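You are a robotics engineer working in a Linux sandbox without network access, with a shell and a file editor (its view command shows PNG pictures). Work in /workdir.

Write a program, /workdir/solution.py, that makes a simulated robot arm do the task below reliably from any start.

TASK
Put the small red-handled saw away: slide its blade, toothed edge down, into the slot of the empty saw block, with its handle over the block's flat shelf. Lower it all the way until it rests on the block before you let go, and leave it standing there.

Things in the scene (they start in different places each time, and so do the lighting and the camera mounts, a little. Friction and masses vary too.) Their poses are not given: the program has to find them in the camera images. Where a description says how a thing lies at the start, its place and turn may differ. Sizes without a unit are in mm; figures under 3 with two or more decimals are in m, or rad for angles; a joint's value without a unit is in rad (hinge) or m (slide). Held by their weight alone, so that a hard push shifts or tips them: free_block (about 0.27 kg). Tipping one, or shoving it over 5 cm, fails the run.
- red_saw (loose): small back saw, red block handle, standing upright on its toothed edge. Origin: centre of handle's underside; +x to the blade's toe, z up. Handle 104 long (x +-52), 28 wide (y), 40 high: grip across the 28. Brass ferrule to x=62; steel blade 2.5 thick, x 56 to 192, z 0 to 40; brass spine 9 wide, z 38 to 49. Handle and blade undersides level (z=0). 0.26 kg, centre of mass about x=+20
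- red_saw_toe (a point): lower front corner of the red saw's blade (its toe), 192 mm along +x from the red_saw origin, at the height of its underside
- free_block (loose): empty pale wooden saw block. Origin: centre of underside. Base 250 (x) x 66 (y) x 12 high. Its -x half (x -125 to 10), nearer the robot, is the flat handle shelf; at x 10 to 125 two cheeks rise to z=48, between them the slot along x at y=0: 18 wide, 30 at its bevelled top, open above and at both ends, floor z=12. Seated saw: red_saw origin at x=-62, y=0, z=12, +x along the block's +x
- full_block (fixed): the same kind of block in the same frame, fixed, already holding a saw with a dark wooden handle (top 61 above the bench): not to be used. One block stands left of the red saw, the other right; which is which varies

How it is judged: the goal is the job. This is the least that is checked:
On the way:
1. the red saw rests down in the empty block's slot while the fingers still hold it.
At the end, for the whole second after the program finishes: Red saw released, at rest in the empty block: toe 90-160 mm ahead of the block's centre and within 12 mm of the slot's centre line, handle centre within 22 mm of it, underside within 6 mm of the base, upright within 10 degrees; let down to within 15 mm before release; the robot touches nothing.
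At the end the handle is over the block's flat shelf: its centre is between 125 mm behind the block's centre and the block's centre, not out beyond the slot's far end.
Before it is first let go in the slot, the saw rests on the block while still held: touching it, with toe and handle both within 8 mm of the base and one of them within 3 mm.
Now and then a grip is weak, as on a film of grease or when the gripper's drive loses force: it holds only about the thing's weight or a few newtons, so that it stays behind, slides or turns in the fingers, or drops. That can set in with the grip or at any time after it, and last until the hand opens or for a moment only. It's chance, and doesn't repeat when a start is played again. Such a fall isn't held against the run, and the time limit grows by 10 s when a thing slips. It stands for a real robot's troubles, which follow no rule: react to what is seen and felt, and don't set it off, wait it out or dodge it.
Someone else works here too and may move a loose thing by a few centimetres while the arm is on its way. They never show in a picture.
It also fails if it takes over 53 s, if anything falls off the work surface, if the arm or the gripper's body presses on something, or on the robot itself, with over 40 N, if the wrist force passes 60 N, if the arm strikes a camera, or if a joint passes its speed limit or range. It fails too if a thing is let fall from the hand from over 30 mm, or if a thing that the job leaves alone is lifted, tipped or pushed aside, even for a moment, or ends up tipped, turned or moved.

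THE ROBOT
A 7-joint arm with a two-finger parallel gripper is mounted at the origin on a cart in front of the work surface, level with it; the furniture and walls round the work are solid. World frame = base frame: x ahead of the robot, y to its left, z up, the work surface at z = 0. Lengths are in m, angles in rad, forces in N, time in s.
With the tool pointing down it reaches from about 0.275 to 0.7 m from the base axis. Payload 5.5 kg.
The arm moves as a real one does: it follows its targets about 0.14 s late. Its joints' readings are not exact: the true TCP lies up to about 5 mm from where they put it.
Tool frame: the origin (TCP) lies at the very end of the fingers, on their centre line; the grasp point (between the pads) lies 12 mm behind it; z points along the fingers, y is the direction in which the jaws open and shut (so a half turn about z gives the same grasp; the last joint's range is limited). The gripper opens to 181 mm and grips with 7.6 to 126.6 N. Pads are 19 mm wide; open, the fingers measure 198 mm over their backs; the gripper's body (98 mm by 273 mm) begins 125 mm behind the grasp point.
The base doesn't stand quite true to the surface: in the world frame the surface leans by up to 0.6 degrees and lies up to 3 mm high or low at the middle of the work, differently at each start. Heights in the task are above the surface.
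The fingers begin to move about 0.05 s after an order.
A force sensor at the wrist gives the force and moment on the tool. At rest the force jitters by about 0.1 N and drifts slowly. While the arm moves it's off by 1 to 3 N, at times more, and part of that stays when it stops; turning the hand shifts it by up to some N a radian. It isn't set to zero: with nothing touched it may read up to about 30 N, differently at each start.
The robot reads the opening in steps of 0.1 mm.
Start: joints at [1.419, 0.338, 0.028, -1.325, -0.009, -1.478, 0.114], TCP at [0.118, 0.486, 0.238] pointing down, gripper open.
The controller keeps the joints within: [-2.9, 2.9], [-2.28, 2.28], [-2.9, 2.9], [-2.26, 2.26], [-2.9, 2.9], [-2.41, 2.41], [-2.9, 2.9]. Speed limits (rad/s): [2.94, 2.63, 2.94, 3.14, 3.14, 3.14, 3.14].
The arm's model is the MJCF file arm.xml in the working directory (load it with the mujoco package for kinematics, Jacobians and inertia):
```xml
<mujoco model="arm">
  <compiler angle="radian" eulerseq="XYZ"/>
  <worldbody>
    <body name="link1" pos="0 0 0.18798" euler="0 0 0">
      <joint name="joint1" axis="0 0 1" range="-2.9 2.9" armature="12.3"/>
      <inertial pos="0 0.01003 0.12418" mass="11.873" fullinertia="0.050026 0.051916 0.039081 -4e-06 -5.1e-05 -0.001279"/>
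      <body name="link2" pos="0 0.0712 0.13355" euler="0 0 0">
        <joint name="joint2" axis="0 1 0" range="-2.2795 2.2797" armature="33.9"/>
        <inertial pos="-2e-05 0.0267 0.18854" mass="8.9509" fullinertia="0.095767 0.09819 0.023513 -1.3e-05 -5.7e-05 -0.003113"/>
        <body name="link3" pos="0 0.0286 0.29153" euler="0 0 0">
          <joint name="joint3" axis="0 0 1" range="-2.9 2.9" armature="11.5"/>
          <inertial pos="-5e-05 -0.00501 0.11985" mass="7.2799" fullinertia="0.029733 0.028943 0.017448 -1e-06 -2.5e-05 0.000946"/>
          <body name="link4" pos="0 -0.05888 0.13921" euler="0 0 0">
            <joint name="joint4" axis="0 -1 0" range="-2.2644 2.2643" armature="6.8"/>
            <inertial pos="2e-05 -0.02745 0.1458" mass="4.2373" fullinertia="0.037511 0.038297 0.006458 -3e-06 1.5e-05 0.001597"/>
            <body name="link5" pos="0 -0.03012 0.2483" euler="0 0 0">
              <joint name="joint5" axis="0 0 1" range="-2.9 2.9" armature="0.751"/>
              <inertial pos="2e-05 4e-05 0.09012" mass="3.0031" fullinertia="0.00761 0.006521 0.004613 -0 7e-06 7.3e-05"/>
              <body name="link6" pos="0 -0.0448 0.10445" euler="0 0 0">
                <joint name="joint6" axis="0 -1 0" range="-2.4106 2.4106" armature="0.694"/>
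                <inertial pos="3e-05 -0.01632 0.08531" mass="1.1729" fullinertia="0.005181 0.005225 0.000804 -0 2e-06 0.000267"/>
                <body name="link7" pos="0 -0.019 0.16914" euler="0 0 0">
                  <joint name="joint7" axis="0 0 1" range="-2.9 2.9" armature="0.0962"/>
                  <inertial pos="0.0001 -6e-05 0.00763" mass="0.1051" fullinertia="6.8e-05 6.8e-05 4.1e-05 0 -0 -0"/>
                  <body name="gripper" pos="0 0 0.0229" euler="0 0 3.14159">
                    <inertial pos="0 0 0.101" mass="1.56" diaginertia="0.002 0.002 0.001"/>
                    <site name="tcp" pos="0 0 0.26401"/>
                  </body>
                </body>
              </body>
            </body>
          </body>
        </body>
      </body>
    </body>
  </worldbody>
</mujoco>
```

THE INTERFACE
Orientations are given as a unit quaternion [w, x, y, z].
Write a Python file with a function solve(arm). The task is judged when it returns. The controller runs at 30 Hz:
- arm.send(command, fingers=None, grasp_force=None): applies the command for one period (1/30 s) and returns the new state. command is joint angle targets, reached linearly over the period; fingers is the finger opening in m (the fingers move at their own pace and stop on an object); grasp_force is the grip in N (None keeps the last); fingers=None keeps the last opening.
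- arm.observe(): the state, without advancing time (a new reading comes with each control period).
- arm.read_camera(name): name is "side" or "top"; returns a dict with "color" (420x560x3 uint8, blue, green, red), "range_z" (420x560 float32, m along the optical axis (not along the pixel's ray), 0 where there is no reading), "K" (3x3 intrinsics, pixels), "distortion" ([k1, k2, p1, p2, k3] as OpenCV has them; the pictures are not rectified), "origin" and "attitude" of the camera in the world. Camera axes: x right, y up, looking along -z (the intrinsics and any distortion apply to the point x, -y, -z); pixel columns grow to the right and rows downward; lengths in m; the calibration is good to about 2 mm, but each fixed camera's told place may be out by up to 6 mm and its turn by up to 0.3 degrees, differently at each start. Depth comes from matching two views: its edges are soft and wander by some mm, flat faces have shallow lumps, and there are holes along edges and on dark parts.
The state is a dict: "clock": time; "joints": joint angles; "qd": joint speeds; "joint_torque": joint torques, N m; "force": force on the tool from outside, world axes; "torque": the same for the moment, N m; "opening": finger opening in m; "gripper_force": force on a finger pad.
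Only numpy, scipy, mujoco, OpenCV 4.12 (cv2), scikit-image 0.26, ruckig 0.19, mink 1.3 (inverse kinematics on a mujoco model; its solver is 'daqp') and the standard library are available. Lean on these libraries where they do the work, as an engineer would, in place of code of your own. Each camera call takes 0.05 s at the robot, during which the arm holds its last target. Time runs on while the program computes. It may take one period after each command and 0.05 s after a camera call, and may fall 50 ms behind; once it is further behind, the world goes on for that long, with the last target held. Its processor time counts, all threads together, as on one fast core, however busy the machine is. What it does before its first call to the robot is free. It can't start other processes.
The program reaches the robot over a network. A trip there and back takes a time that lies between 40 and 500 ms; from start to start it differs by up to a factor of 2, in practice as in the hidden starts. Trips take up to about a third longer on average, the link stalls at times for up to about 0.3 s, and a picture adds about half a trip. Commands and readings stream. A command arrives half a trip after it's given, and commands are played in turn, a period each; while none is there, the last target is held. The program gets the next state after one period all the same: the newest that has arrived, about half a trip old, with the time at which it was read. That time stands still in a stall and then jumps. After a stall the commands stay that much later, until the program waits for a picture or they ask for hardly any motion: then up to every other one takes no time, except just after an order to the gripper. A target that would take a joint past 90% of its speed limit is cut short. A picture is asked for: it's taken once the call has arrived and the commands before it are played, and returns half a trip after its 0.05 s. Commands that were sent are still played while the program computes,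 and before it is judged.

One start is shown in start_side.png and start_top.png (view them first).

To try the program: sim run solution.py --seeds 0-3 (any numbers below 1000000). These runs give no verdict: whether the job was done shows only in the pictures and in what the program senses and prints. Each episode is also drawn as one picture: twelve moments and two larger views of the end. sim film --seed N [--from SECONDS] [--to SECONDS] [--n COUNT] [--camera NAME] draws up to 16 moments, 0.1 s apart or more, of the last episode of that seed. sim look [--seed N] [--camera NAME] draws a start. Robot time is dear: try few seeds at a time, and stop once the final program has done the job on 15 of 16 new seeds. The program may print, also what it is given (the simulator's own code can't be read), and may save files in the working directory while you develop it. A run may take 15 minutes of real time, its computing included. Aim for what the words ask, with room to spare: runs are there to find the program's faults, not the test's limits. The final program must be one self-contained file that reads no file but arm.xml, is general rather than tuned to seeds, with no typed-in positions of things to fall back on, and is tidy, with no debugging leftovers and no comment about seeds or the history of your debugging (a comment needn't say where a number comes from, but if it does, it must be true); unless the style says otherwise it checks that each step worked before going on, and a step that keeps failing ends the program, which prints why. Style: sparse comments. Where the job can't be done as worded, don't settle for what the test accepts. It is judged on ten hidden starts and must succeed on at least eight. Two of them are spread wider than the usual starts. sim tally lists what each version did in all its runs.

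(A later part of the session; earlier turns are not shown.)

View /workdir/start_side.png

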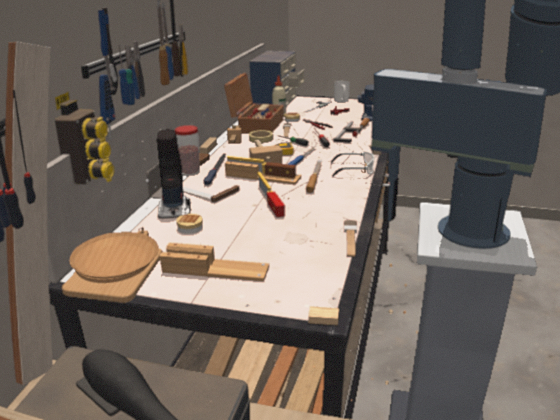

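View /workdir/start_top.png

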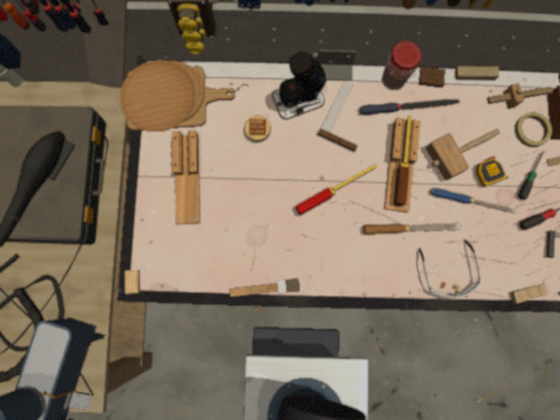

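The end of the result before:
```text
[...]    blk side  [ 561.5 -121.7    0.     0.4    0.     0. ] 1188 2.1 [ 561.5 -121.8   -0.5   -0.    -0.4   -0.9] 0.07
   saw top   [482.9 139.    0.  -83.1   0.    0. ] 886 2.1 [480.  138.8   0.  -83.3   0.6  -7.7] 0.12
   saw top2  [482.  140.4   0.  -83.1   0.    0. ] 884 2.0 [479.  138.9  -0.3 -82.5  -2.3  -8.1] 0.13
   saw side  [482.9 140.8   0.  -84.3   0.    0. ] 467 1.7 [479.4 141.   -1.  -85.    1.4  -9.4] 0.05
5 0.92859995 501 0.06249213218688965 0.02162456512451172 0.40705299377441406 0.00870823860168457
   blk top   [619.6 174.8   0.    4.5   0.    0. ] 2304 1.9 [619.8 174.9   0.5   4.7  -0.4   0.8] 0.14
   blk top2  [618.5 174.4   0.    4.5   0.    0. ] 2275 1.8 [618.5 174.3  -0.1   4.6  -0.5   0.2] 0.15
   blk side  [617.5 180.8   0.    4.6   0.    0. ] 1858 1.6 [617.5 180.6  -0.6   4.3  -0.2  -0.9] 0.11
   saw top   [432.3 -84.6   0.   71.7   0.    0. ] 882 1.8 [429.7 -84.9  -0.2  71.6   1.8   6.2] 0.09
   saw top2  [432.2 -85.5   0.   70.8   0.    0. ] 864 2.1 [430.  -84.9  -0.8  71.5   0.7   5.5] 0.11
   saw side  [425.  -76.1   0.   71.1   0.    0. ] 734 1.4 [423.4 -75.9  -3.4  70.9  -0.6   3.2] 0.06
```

```bash
cd /workdir; cat > mot.py <<'E'

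DT = 1 / 30
DOWN = np.diag([1.0, -1.0, -1.0, 1.0])
class Robot:
    def __init__(self, arm):
        self.arm=arm
        self.model = mujoco.MjModel.from_xml_path("arm.xml")
        self.data = mujoco.MjData(self.model)
        self.state=arm.observe(); self.q=np.array(self.state['joints']); self.log=[]
    def fk(self,q):
        self.data.qpos[:]=q; mujoco.mj_kinematics(self.model,self.data)
        T=np.eye(4);T[:3,:3]=self.data.site_xmat[0].reshape(3,3);T[:3,3]=self.data.site_xpos[0]
        return T
    def ik(self,T,q):
        q=q.copy();J=np.zeros((6,7))
        for i in range(30):
            C=self.fk(q)
            e=np.r_[T[:3,3]-C[:3,3],Rotation.from_matrix(T[:3,:3]@C[:3,:3].T).as_rotvec()]
            if np.abs(e).max()<2e-5: break
            mujoco.mj_comPos(self.model,self.data);mujoco.mj_jacSite(self.model,self.data,J[:3],J[3:],0)
            k=[0,1,3,4,5,6];q[k]+=np.linalg.solve(J[:,k],e)
        return q
    def send(self,q=None,**k):
        if q is not None:self.q=q
        self.state=self.arm.send(self.q,**k);self.log.append((self.q.copy(),self.state));return self.state
    def wait(self,t,**k):
        for i in range(int(t/DT)):self.send(**k)
    def joint(self,q,t,**k):
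        a=self.q;n=int(t/DT)
        for i in range(1,n+1):
            u=i/n;self.send(a+(q-a)*u**3*(10-15*u+6*u*u),**k)
    def line(self,T,t,**k):
        A=self.fk(self.q);n=int(t/DT);r=Rotation.from_matrix(T[:3,:3]@A[:3,:3].T).as_rotvec()
        for i in range(1,n+1):
            u=i/n;u=u**3*(10-15*u+6*u*u);C=np.eye(4);C[:3,:3]=Rotation.from_rotvec(r*u).as_matrix()@A[:3,:3];C[:3,3]=A[:3,3]+(T-A)[:3,3]*u
            self.send(self.ik(C,self.q),**k)
import pickle,os,time
def solve(arm):
    R=Robot(arm);rec={}
    def snap(n):
        rec[n]={c:arm.read_camera(c) for c in('top','side')};R.send();rec[n]['state']=R.state;rec[n]['q']=R.q;rec[n]['i']=len(R.log)
    snap('start')
    C=Camera(rec['start']['top']);p,c=C.cloud(rec['start']['top'])
    B=refine(BLOCK,find_block(p)[1],p,[0,1,3])[0];S=refine(SAW,find_saw(p,c)[1],p,[0,1,3])[0]
    G=pose((.02,0,.012))@DOWN
    up=lambda z:pose((0,0,z))
    def seed(T):
        a=np.arctan2(T[1,3],T[0,3]);q=np.array([a,.4,.028,-1.3,0,-1.45,0]);q[6]=(heading(R.fk(q))-heading(T)+np.pi)%(2*np.pi)-np.pi;return R.ik(T,q)
    q=seed(up(.1)@S@G);print(q)
    R.joint(q,2.5,fingers=.08);R.wait(.3);snap('hover')
    R.line(S@G,1.2);R.wait(.3);snap('down')
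    R.wait(1.0,fingers=0,grasp_force=50);snap('grip')
    R.line(up(.08)@S@G,1.0);R.wait(.5);snap('lift')
    E=B@pose((-.066,0,.012))
    M=up(.08)@S@G;M[:3,:3]=(E@G)[:3,:3]
    R.line(M,2.0);R.wait(.3);snap('turn')
    R.line(up(.062)@E@G,2.0);R.wait(.5);snap('over')
    R.line(up(.012)@E@G,1.5);R.wait(.5);snap('in')
    f0=R.state['force'][2];T=R.fk(R.q)
    for i in range(150):
        T=up(-.005*DT)@T;s=R.send(R.ik(T,R.q))
        if s['force'][2]-f0>5:break
    R.wait(.6);snap('seat');R.wait(.7,fingers=.07);snap('open')
    R.line(up(.1)@R.fk(R.q),1.0);R.wait(.3);snap('end')
    rec['log']=R.log;rec['S']=S;rec['B']=B
    pickle.dump(rec,open(f"data/r{int(abs(S[1,3])*1e4)}.pkl",'wb'));print(S[:3,3],B[:3,3])
E
cat per.py mot.py > try1.py; sim run try1.py --seeds 1-3; ls data
```

```text
seed 1: ran (27.59 s, 0.57 s of it while the program computed)
  peaks (forces smoothed over 0.04 s; joint_speed as a share of its limit): {'wrist_N': 26.64, 'joint_speed': 0.5}
  printed:
    [ 0.46757392  0.37519545  0.028      -1.64547248 -0.01139227 -1.12108377
      1.872392  ]
    [0.44368742 0.19734824 0.        ] [ 0.58623572 -0.07104572  0.        ]
seed 2: ran (27.49 s, 0.59 s of it while the program computed)
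  peaks (forces smoothed over 0.04 s; joint_speed as a share of its limit): {'wrist_N': 20.87, 'joint_speed': 0.56}; upsets: ['red_saw was moved 19 mm at 3.1 s']
  printed:
    [ 0.23895138  0.65769142  0.028      -1.17968179 -0.01774038 -1.30444907
     -1.58764847]
    [0.60587613 0.08193597 0.        ] [0.52278423 0.36452376 0.        ]
seed 3: ran (28.89 s, 0.55 s of it while the program computed)
  peaks (forces smoothed over 0.04 s; joint_speed as a share of its limit): {'wrist_N': 38.02, 'joint_speed': 0.34}; upsets: ['red_saw was moved 25 mm at 2.9 s']
  printed:
    [ 0.08639145  0.47776264  0.028      -1.48546993 -0.01393094 -1.17855442
      0.17027253]
    [0.50977997 0.00369581 0.        ] [ 0.55341009 -0.18278121  0.        ]
seed 1 drawn, picture: /workdir/pics/film_9_1.png
seed 2 drawn, picture: /workdir/pics/film_9_2.png
seed 3 drawn, picture: /workdir/pics/film_9_3.png
3 run
c0.pkl
c1.pkl
c2.pkl
c3.pkl
c4.pkl
c5.pkl
r1973.pkl
r36.pkl
r819.pkl
```

```bash
cd /workdir; cat > w.py <<'E'
import pickle,sys,cv2,numpy as np
d=pickle.load(open(sys.argv[1],'rb'))
ks=['hover','grip','lift','turn','over','in','seat','end']
T=[np.vstack([d[k]['top']['color'][70:290,110:430],d[k]['side']['color'][110:310,100:420]]) for k in ks]
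cv2.imwrite(sys.argv[2],cv2.resize(np.vstack([np.hstack(T[:4]),np.hstack(T[4:])]),None,fx=1.5,fy=1.5,interpolation=cv2.INTER_CUBIC))
E
python w.py data/r1973.pkl m.png; python w.py data/r819.pkl m2.png
cat > l.py <<'E'
import pickle,sys,numpy as np
from try1 import *
np.set_printoptions(suppress=True,linewidth=200,precision=2)
class A:
    def observe(s):return {'joints':np.zeros(7)}
R=Robot(A())
for f in sys.argv[1:]:
  d=pickle.load(open(f,'rb'));print(f)
  for k in d:
    if isinstance(d[k],dict):
        s=d[k]['state'];print(k.ljust(6),round(s['clock'],2),(R.fk(s['joints'])-R.fk(d[k]['q']))[:3,3]*1e3,s['force'],s['torque'],s['opening'],s['gripper_force'])
  for a,b,st in((d['down']['i'],d['grip']['i'],3),(d['in']['i'],d['seat']['i'],3)):
    for q,s in d['log'][a:b:st]:print(round(s['clock'],2),round(R.fk(q)[2,3]*1e3,2),round(R.fk(s['joints'])[2,3]*1e3,2),s['force'],s['torque'],s['opening'],round(s['gripper_force'],1))
E
python l.py data/r1973.pkl data/r819.pkl
```

View /workdir/m.png

View /workdir/m2.png

```text
data/r1973.pkl
start  0.52 [ 0. -0.  0.] [ 0.44 -5.09 -2.3 ] [-0.06  0.03 -0.06] 0.180844 0.0
hover  4.51 [-0.01  0.06  0.01] [-5.58  0.32 -2.54] [ 0.04  0.03 -0.09] 0.08004 0.0
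down   6.62 [ 0.19 -0.11  0.15] [-5.69  0.21 -2.16] [ 0.04  0.04 -0.09] 0.08004 0.0
grip   8.21 [ 0.26 -0.1   0.09] [-5.94  1.   17.64] [ 0.21  0.25 -0.09] 0.027724 49.855268597602844
lift   10.31 [ 0.06 -0.03  0.09] [-5.36  0.11 -5.27] [ 0.07  0.06 -0.08] 0.027724 49.77385997772217
turn   13.21 [ 0.04 -0.03  0.09] [-3.32 -5.41 -4.6 ] [-0.03  0.09 -0.09] 0.027724 49.77369546890259
over   16.32 [-0.08  0.05 -0.17] [-3.29 -5.68 -5.15] [-0.02  0.1  -0.09] 0.027724 49.77404594421387
in     18.93 [-0.06 -0.47  0.19] [-2.99 -5.73 -5.05] [-0.01  0.09 -0.1 ] 0.027724 49.773990511894226
seat   22.93 [0.44 0.07 1.24] [-6.33 -1.18 23.51] [ 1.45  1.61 -0.08] 0.027724 49.74648714065552
open   24.23 [ 0.01 -0.08 -0.2 ] [-2.86 -5.63 -2.01] [-0.01  0.05 -0.09] 0.069948 0.0
end    26.14 [-0.03 -0.31  0.03] [-2.84 -5.94 -2.54] [-0.01  0.07 -0.1 ] 0.069948 0.0
6.65 12.0 12.15 [-5.71  0.37 -2.23] [ 0.05  0.04 -0.09] 0.08004 0.0
6.75 12.0 12.14 [-5.54  0.43 -2.18] [ 0.04  0.03 -0.1 ] 0.08004 0.0
6.84 12.0 12.15 [-5.84  0.18 -2.23] [ 0.04  0.02 -0.1 ] 0.079228 0.0
6.95 12.0 12.15 [-5.55  0.41 -2.33] [ 0.04  0.03 -0.09] 0.061596 0.0
7.05 12.0 12.15 [-5.54  0.1  -2.38] [ 0.05  0.03 -0.1 ] 0.040368 0.0
7.15 12.0 12.15 [-5.83  0.05  2.36] [-0.01  0.14 -0.1 ] 0.027724 49.8
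7.25 12.0 12.15 [-5.94 -0.2   2.52] [-0.11  0.15 -0.1 ] 0.027724 49.8
7.35 12.0 12.15 [-5.85 -0.43  2.41] [-0.11  0.14 -0.1 ] 0.027724 49.8
7.45 12.0 12.14 [-5.6  -0.28  2.44] [-0.12  0.15 -0.11] 0.027724 49.8
7.55 12.0 12.15 [-5.71 -0.24  2.46] [-0.12  0.14 -0.09] 0.027724 49.8
8.21 12.0 12.09 [-5.94  1.   17.64] [ 0.21  0.25 -0.09] 0.027724 49.9
18.95 35.84 36.19 [-2.89 -5.7  -5.26] [-0.02  0.11 -0.1 ] 0.027724 49.8
19.06 35.34 36.19 [-3.11 -5.67 -5.06] [-0.03  0.11 -0.1 ] 0.027724 49.8
19.16 34.84 36.16 [-3.06 -5.95 -4.83] [-0.03  0.09 -0.1 ] 0.027724 49.8
19.26 34.34 35.7 [-2.84 -6.21 -5.14] [-0.03  0.08 -0.1 ] 0.027724 49.8
19.36 33.84 35.12 [-2.85 -5.66 -5.37] [-0.02  0.1  -0.1 ] 0.027724 49.8
19.46 33.34 34.69 [-2.58 -5.88 -5.17] [-0.03  0.11 -0.1 ] 0.027724 49.8
19.55 32.84 34.35 [-2.81 -5.74 -5.36] [-0.03  0.09 -0.09] 0.027724 49.8
19.66 32.34 33.87 [-3.3  -5.91 -4.97] [-0.03  0.11 -0.1 ] 0.027724 49.8
19.76 31.84 33.39 [-3.01 -5.84 -5.28] [-0.03  0.12 -0.08] 0.027724 49.8
19.86 31.34 32.89 [-3.01 -5.96 -5.36] [-0.03  0.1  -0.1 ] 0.027724 49.8
19.95 30.84 32.43 [-3.09 -5.79 -5.25] [-0.02  0.11 -0.1 ] 0.027724 49.8
20.06 30.34 31.89 [-3.55 -5.63 -5.16] [-0.02  0.11 -0.1 ] 0.027724 49.8
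20.16 29.84 31.39 [-3.25 -4.8  -5.4 ] [ 0.1   0.11 -0.09] 0.027724 49.8
20.26 29.34 30.93 [-3.21 -5.68 -5.35] [-0.03  0.11 -0.08] 0.027724 49.8
20.36 28.84 30.43 [-3.51 -5.54 -5.52] [-0.02  0.12 -0.09] 0.027724 49.8
20.46 28.34 29.94 [-2.84 -5.64 -5.62] [-0.02  0.11 -0.09] 0.027724 49.8
20.56 27.84 29.43 [-3.12 -6.01 -5.45] [-0.02  0.1  -0.1 ] 0.027724 49.8
20.66 27.34 28.93 [-3.03 -6.25 -5.17] [-0.02  0.1  -0.1 ] 0.027724 49.8
20.76 26.84 28.43 [-3.2  -6.03 -4.91] [-0.01  0.1  -0.1 ] 0.027724 49.8
20.86 26.34 27.92 [-3.21 -6.63 -5.27] [-0.07  0.12 -0.1 ] 0.027724 49.8
20.96 25.84 27.35 [-3.08 -5.65 -5.37] [-0.02  0.11 -0.11] 0.027724 49.8
21.06 25.34 26.83 [-3.09 -5.89 -4.94] [-0.03  0.11 -0.11] 0.027724 49.8
21.16 24.84 26.33 [-2.85 -5.92 -5.33] [-0.03  0.1  -0.1 ] 0.027724 49.8
21.25 24.34 25.87 [-2.68 -5.9  -5.42] [-0.02  0.12 -0.09] 0.027724 49.8
21.36 23.84 25.33 [-2.95 -5.64 -5.41] [-0.03  0.1  -0.09] 0.027724 49.8
21.46 23.34 24.82 [-3.2  -5.49 -4.94] [-0.03  0.09 -0.1 ] 0.027724 49.8
21.56 22.84 24.32 [-2.92 -5.68 -5.  ] [-0.01  0.11 -0.08] 0.027724 49.8
21.66 22.34 23.86 [-2.66 -5.05 -2.54] [ 0.1   0.14 -0.13] 0.027724 49.8
21.76 22.01 23.51 [-2.8  -3.91  2.11] [ 0.4   0.39 -0.18] 0.027724 49.7
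21.85 22.01 23.35 [-4.46 -2.77 14.83] [ 0.87  1.07 -0.16] 0.027724 49.7
21.96 22.01 23.29 [-6.79 -2.89 21.01] [ 0.91  1.71 -0.15] 0.027724 49.7
22.05 22.01 23.24 [-7.76 -3.22 23.92] [ 0.91  2.05 -0.13] 0.027724 49.7
22.16 22.01 23.25 [-6.39 -1.16 23.48] [ 1.47  1.6  -0.09] 0.027724 49.7
22.26 22.01 23.24 [-6.35 -0.98 23.46] [ 1.44  1.61 -0.09] 0.027724 49.7
22.93 22.01 23.24 [-6.33 -1.18 23.51] [ 1.45  1.61 -0.08] 0.027724 49.7
data/r819.pkl
start  0.54 [-0. -0.  0.] [-0.22 -1.99 -7.68] [ 0.05  0.1  -0.02] 0.180844 0.0
hover  4.53 [-0.03  0.15 -0.  ] [ 0.43 -0.97 -7.01] [-0.01  0.12 -0.01] 0.08004 0.0
down   6.67 [ 0.11 -0.01  0.13] [-0.12 -1.27 -7.63] [ 0.    0.13 -0.01] 0.08004 0.0
grip   8.31 [0.19 0.01 0.14] [ 0.08 -0.83 -3.68] [ 0.03  0.07 -0.04] 0.027724 49.97462332248688
lift   10.45 [-0.04 -0.38 -0.27] [ -0.31  -1.25 -10.85] [ 0.03  0.16 -0.03] 0.027724 49.96991693973541
turn   13.38 [0.07 0.21 0.26] [ -2.21  -3.08 -10.4 ] [ 0.15 -0.05 -0.02] 0.027724 49.9694287776947
over   16.52 [-0.23 -0.09 -0.27] [ -1.79  -2.7  -10.33] [ 0.13 -0.05 -0.02] 0.027724 49.9699991941452
in     19.26 [-0.03  0.25  0.12] [ -1.94  -2.42 -10.18] [ 0.12 -0.07 -0.02] 0.027724 49.9692964553833
seat   22.73 [0.27 0.31 0.94] [-4.43 -2.65 13.49] [ 0.15  1.27 -0.05] 0.027724 49.97989475727081
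open   24.07 [-0.06  0.05 -0.23] [-2.06 -2.92 -7.16] [ 0.13 -0.03 -0.01] 0.069948 0.0
end    26.02 [ 0.53 -0.74  0.14] [-1.78 -2.82 -7.41] [ 0.14 -0.03 -0.01] 0.069948 0.0
6.7 12.0 12.13 [ 0.12 -1.26 -7.5 ] [ 0.    0.13 -0.03] 0.08004 0.0
6.79 12.0 12.12 [ 0.04 -1.01 -7.64] [ 0.01  0.13 -0.02] 0.08004 0.0
6.9 12.0 12.12 [ 0.03 -1.11 -7.64] [ 0.01  0.12 -0.01] 0.079228 0.0
7.0 12.0 12.12 [ 0.06 -0.98 -7.67] [ 0.02  0.12 -0.03] 0.06322 0.0
7.1 12.0 12.12 [-0.15 -1.11 -7.65] [ 0.01  0.12 -0.01] 0.042108 0.0
7.2 12.0 12.15 [ 0.28 -1.04 -3.31] [ 0.09  0.07 -0.04] 0.027724 50.0
7.3 12.0 12.14 [ 0.15 -0.9  -3.65] [ 0.04  0.06 -0.03] 0.027724 50.0
7.4 12.0 12.14 [-0.05 -1.08 -3.45] [ 0.04  0.07 -0.03] 0.027724 50.0
7.5 12.0 12.14 [ 0.02 -1.09 -3.45] [ 0.04  0.07 -0.04] 0.027724 50.0
7.6 12.0 12.14 [-0.06 -0.84 -3.56] [ 0.03  0.07 -0.02] 0.027724 50.0
8.31 12.0 12.14 [ 0.08 -0.83 -3.68] [ 0.03  0.07 -0.04] 0.027724 50.0
19.29 35.84 36.12 [ -1.96  -2.34 -10.11] [ 0.15 -0.04 -0.03] 0.027724 50.0
19.39 35.34 36.13 [ -1.82  -2.18 -10.04] [ 0.13 -0.03 -0.02] 0.027724 50.0
19.49 34.84 36.12 [ -2.12  -2.2  -10.3 ] [ 0.14 -0.05 -0.01] 0.027724 50.0
19.59 34.34 35.73 [ -2.98  -3.01 -10.33] [ 0.07  0.02 -0.03] 0.027724 50.0
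19.69 33.84 35.1 [ -2.2   -2.69 -10.53] [ 0.14 -0.05 -0.03] 0.027724 50.0
19.79 33.34 34.64 [ -2.01  -2.4  -10.19] [ 0.14 -0.04 -0.03] 0.027724 50.0
19.89 32.84 34.26 [ -2.27  -2.59 -10.64] [ 0.14 -0.05 -0.02] 0.027724 50.0
19.99 32.34 33.84 [ -1.87  -2.56 -10.63] [ 0.14 -0.06 -0.02] 0.027724 50.0
20.09 31.84 33.37 [ -2.09  -2.57 -10.5 ] [ 0.14 -0.05 -0.02] 0.027724 50.0
20.19 31.34 32.87 [ -1.93  -2.55 -10.69] [ 0.16 -0.04 -0.03] 0.027724 50.0
20.28 30.84 32.4 [ -2.15  -2.71 -11.09] [ 0.14 -0.04 -0.03] 0.027724 50.0
20.39 30.34 31.87 [ -2.05  -2.51 -10.9 ] [ 0.15 -0.05 -0.02] 0.027724 50.0
20.49 29.84 31.37 [ -1.95  -2.5  -10.78] [ 0.14 -0.05 -0.02] 0.027724 50.0
20.59 29.34 30.87 [ -1.93  -2.89 -10.55] [ 0.15 -0.06 -0.02] 0.027724 50.0
20.69 28.84 30.37 [ -1.77  -2.5  -10.92] [ 0.14 -0.05 -0.02] 0.027724 50.0
20.79 28.34 29.87 [ -1.93  -2.37 -10.72] [ 0.14 -0.04 -0.01] 0.027724 50.0
20.88 27.84 29.41 [ -2.07  -2.81 -10.56] [ 0.14 -0.05 -0.02] 0.027724 50.0
20.99 27.34 28.87 [ -2.04  -2.74 -10.79] [ 0.13 -0.06 -0.01] 0.027724 50.0
21.09 26.84 28.37 [ -1.91  -2.21 -10.72] [ 0.15 -0.05 -0.02] 0.027724 50.0
21.19 26.34 27.86 [ -2.1   -2.48 -10.58] [ 0.14 -0.05 -0.03] 0.027724 50.0
21.29 25.84 27.37 [ -1.8   -2.42 -10.16] [ 0.13 -0.04 -0.02] 0.027724 50.0
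21.39 25.34 26.96 [-1.61 -2.77 -7.23] [0.04 0.09 0.02] 0.027724 50.0
21.49 24.84 26.57 [-2.65 -1.92 -4.92] [ 0.43  0.69 -0.09] 0.027724 50.0
21.59 24.84 26.18 [-2.32 -2.46 -1.32] [ 0.32  0.77 -0.05] 0.027724 50.0
21.69 24.84 25.8 [-3.63 -2.97  8.09] [ 0.06  1.12 -0.06] 0.027724 50.0
21.8 24.84 25.78 [-4.38 -2.89 13.27] [ 0.17  1.28 -0.05] 0.027724 50.0
21.89 24.84 25.78 [-4.14 -2.67 13.51] [ 0.16  1.26 -0.05] 0.027724 50.0
21.99 24.84 25.78 [-4.28 -2.85 13.38] [ 0.15  1.26 -0.06] 0.027724 50.0
22.09 24.84 25.78 [-4.18 -3.11 13.2 ] [ 0.16  1.28 -0.05] 0.027724 50.0
```

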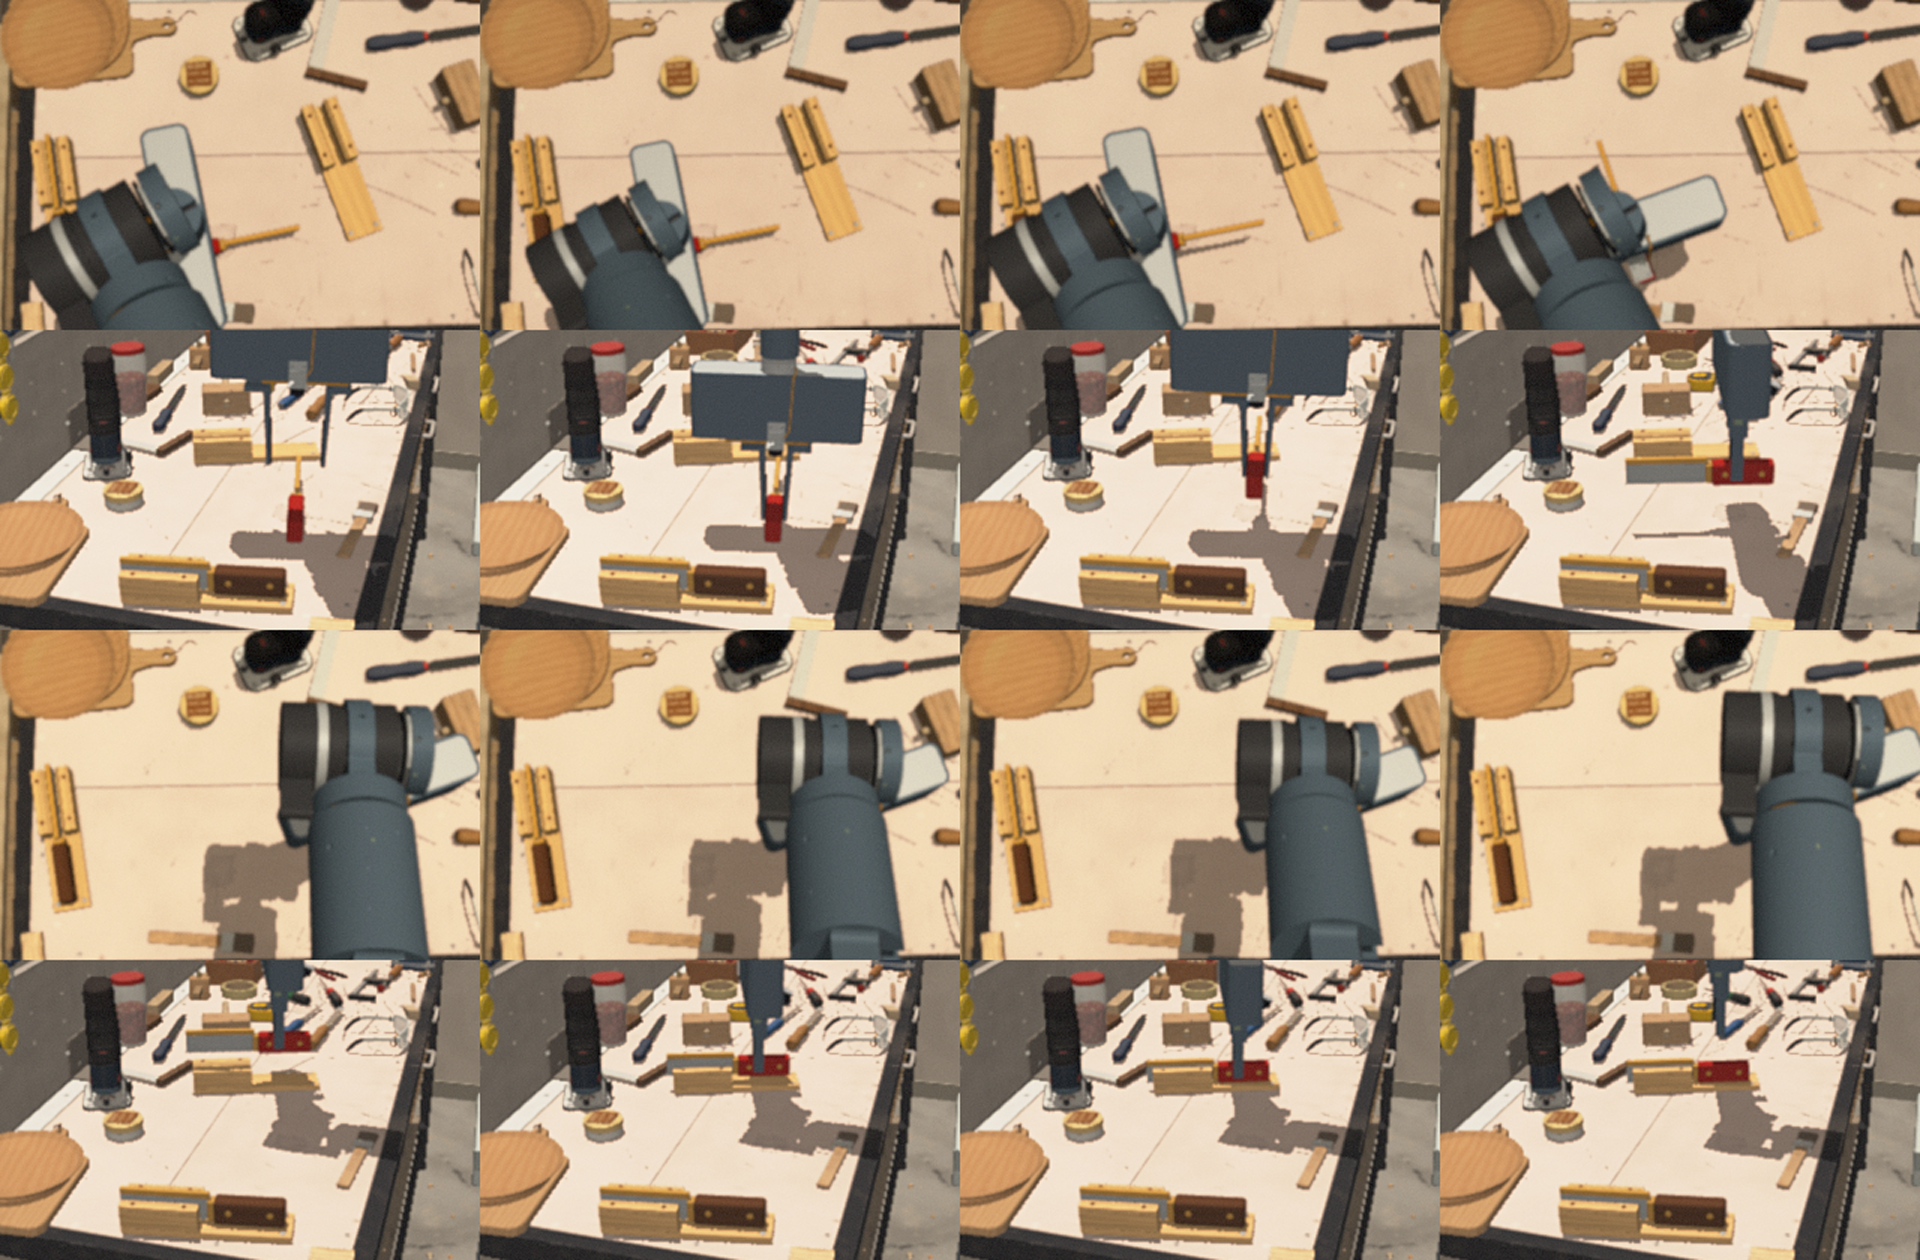

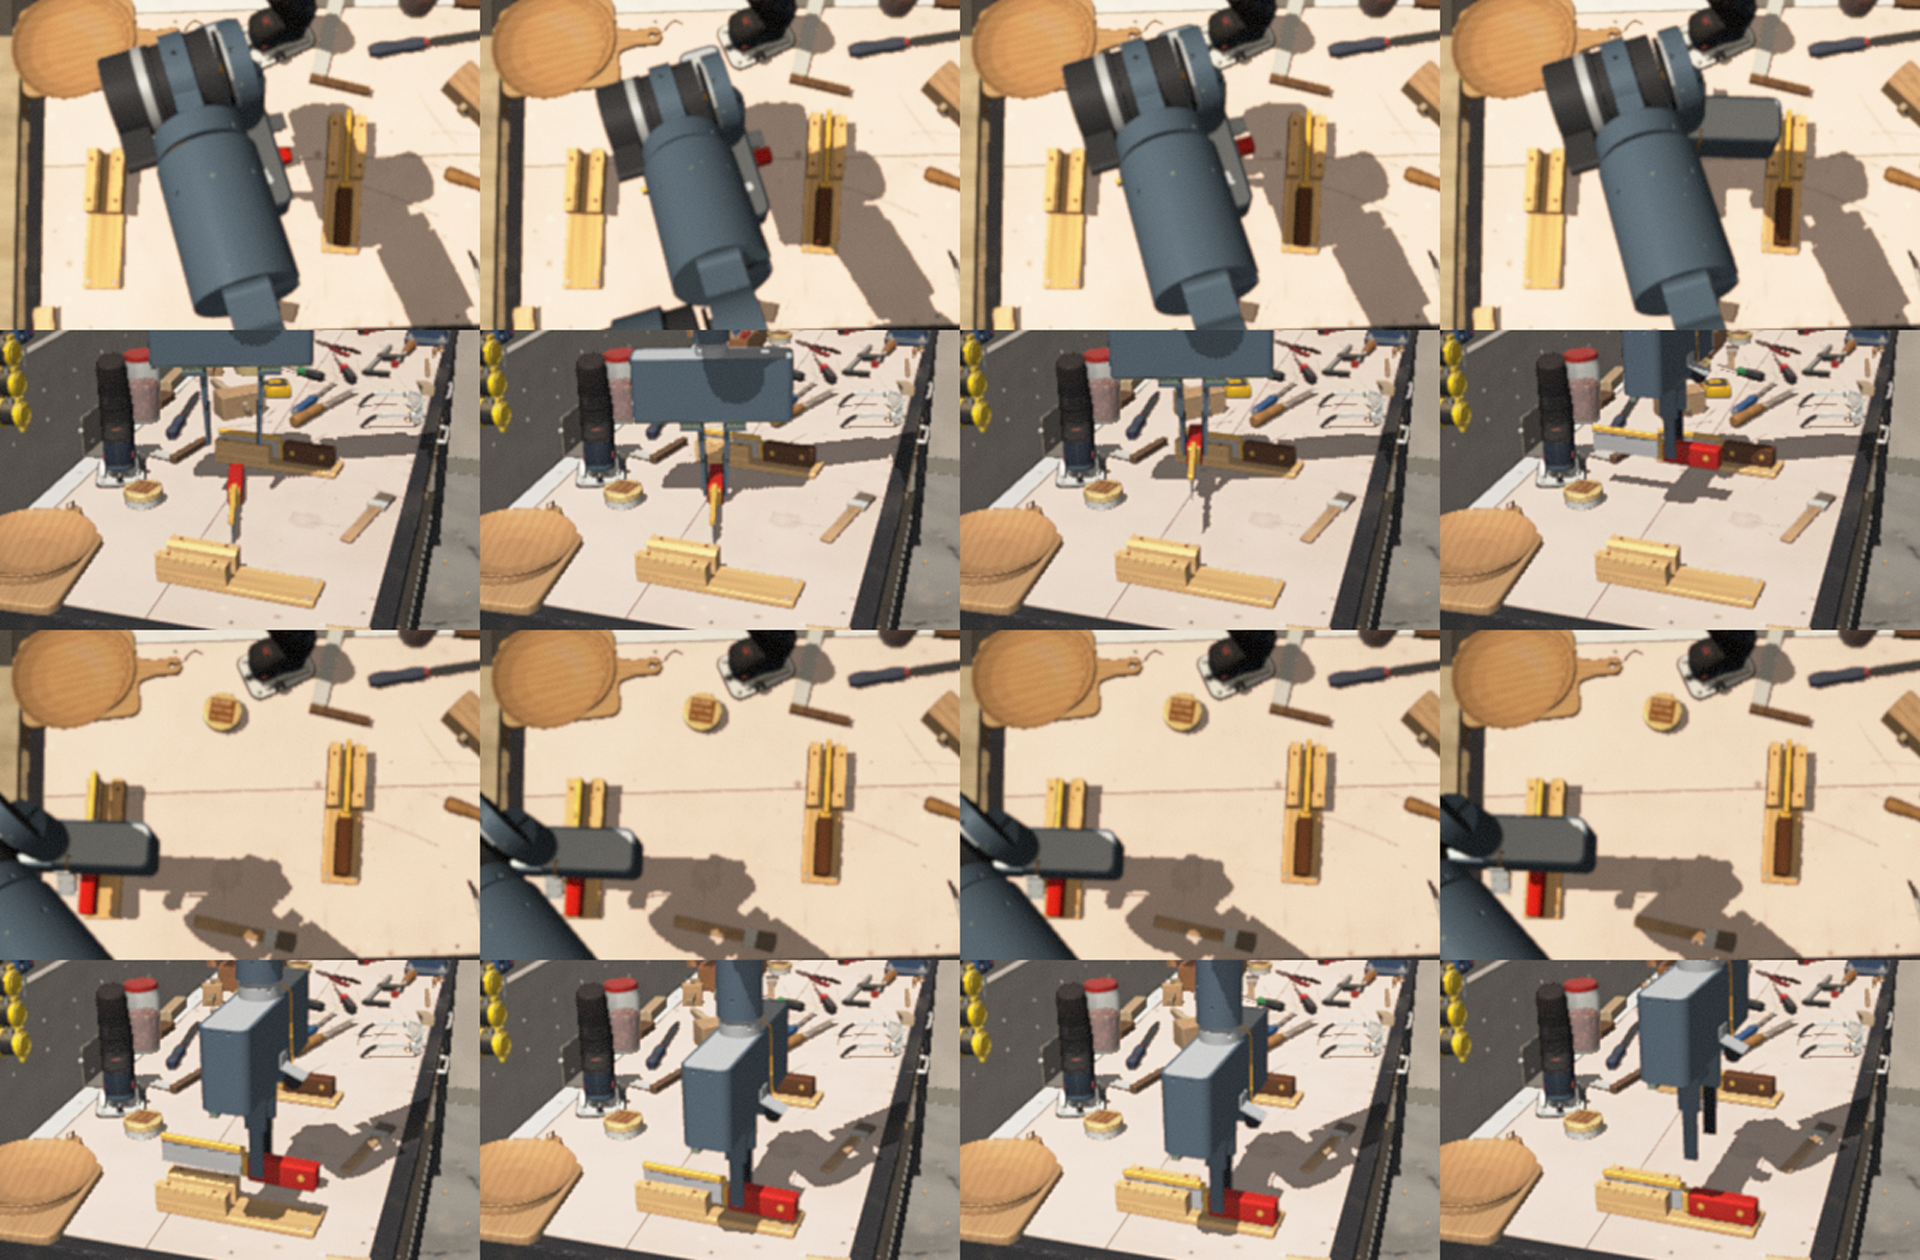

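```bash
cd /workdir; cat > rc.py <<'E'
from try1 import *
import time
np.set_printoptions(suppress=True,linewidth=200,precision=1)
class A:
    def observe(s):return {'joints':np.zeros(7)}
RB=Robot(A())
def s(T): return np.r_[T[:3,3]*1e3,Rotation.from_matrix(T[:3,:3]).as_euler('ZYX',degrees=True)].round(1)
def cast(shape,T,o,rays):
    o=local(T,o).astype(np.float32); inv=1/(T[:3,:3].T.astype(np.float32)@rays)
    out=np.full(rays.shape[1],np.inf,np.float32)
    for c,h in zip(*shape):
        a=(c-h-o).astype(np.float32)[:,None]*inv;b=(c+h-o).astype(np.float32)[:,None]*inv
        n=np.minimum(a,b).max(0);f=np.maximum(a,b).min(0)
        np.minimum(out,n,out=out,where=n<f)
    return out
def roi(cam,shape,T,m=.03):
    t=cast((np.array([shape[0].mean(0)*0+( (shape[0]+shape[1]).max(0)+(shape[0]-shape[1]).min(0))/2]),np.array([((shape[0]+shape[1]).max(0)-(shape[0]-shape[1]).min(0))/2+m])),T,cam.origin,cam.rays.T.astype(np.float32)).reshape(420,560)
    x,y,w,h=cv2.boundingRect(np.isfinite(t).astype(np.uint8));return np.s_[y:y+h,x:x+w]
def render(cam,sl,items,sig):
    r=cam.rays.reshape(420,560,3)[sl].astype(np.float32);h,w=r.shape[:2]
    r=r.reshape(-1,3).T.copy()
    z=(-cam.origin[2]/r[2]).astype(np.float32)
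    for sh,T in items:z=np.minimum(z,cast(sh,T,cam.origin,r))
    return cv2.GaussianBlur(z.reshape(h,w),(0,0),sig)
if __name__=='__main__':
  rows=[]
  d=pickle.load(open('data/c0.pkl','rb'))
  for n in('top','side'):
    C=Camera(d[n]);p,c=C.cloud(d[n]);Ct=Camera(d['top']);pt,ct=Ct.cloud(d['top'])
    B=refine(BLOCK,find_block(pt)[1],p,[0,1,3])[0];S=refine(SAW,find_saw(pt,ct)[1],p,[0,1,3])[0]
    for sh,T in((BLOCK,B),(SAW,S)):
        sl=roi(C,sh,T);m=d[n]['range_z'][sl];im=[]
        for sig in(.3,.7,1,1.4,2):
            z=render(C,sl,[(BLOCK,B),(SAW,S)],sig);e=(m-z)*1e3;print(n,sig,np.abs(e[m>0]).clip(0,20).mean())
            v=cv2.applyColorMap(np.clip(128+e*128/20,0,255).astype(np.uint8),cv2.COLORMAP_JET);v[m==0]=0
            o=np.zeros((130,150,3),np.uint8);v=v[:130,:150];o[:v.shape[0],:v.shape[1]]=v;im.append(o)
        rows.append(np.hstack(im))
  cv2.imwrite('m.png',cv2.resize(np.vstack(rows),None,fx=2.5,fy=2.5,interpolation=0))
  print((d['top']['range_z'][190,165:200]*1e3));print(d['side']['range_z'][240:295,230]*1e3)
E
python rc.py
```

View /workdir/m.png

```text
top 0.3 3.108443
top 0.7 2.885168
top 1 2.833854
top 1.4 2.8821027
top 2 3.1409464
top 0.3 3.0164914
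top 0.7 2.828416
top 1 2.7733755
top 1.4 2.8023186
top 2 3.0241957
side 0.3 4.0934086
side 0.7 4.000243
side 1 3.9824014
side 1.4 4.040163
side 2 4.277992
side 0.3 7.645667
side 0.7 7.3651676
side 1 7.3392954
side 1.4 7.475808
side 2 8.146531
[1367.  1344.6 1336.8 1335.6 1332.  1332.1    0.  1337.6 1336.3 1343.7 1351.9 1363.5 1368.5 1371.4 1373.6 1363.3 1354.7 1340.7 1341.8 1332.3 1333.5 1336.1 1336.  1333.1 1335.7 1341.2 1350.7 1363.5
 1370.9 1378.8 1381.7 1384.5 1378.9 1383.6 1385.5]
[1404.4 1395.  1397.4 1384.6 1381.4 1382.5 1375.7 1362.7 1331.2 1290.2 1270.3 1262.6 1256.3 1254.6 1244.2 1246.6 1249.3 1250.8 1247.8 1240.7 1228.9 1219.2 1209.2 1207.1 1203.8 1206.9 1204.5 1204.4
 1206.4 1209.  1209.2 1212.6 1210.7 1214.1 1217.  1218.3 1213.  1219.  1220.8 1223.1 1225.7 1225.9 1222.9 1222.3 1221.  1217.2 1213.5 1208.8 1201.9 1196.2 1195.2 1194.  1189.9 1186.9 1181.6]
```

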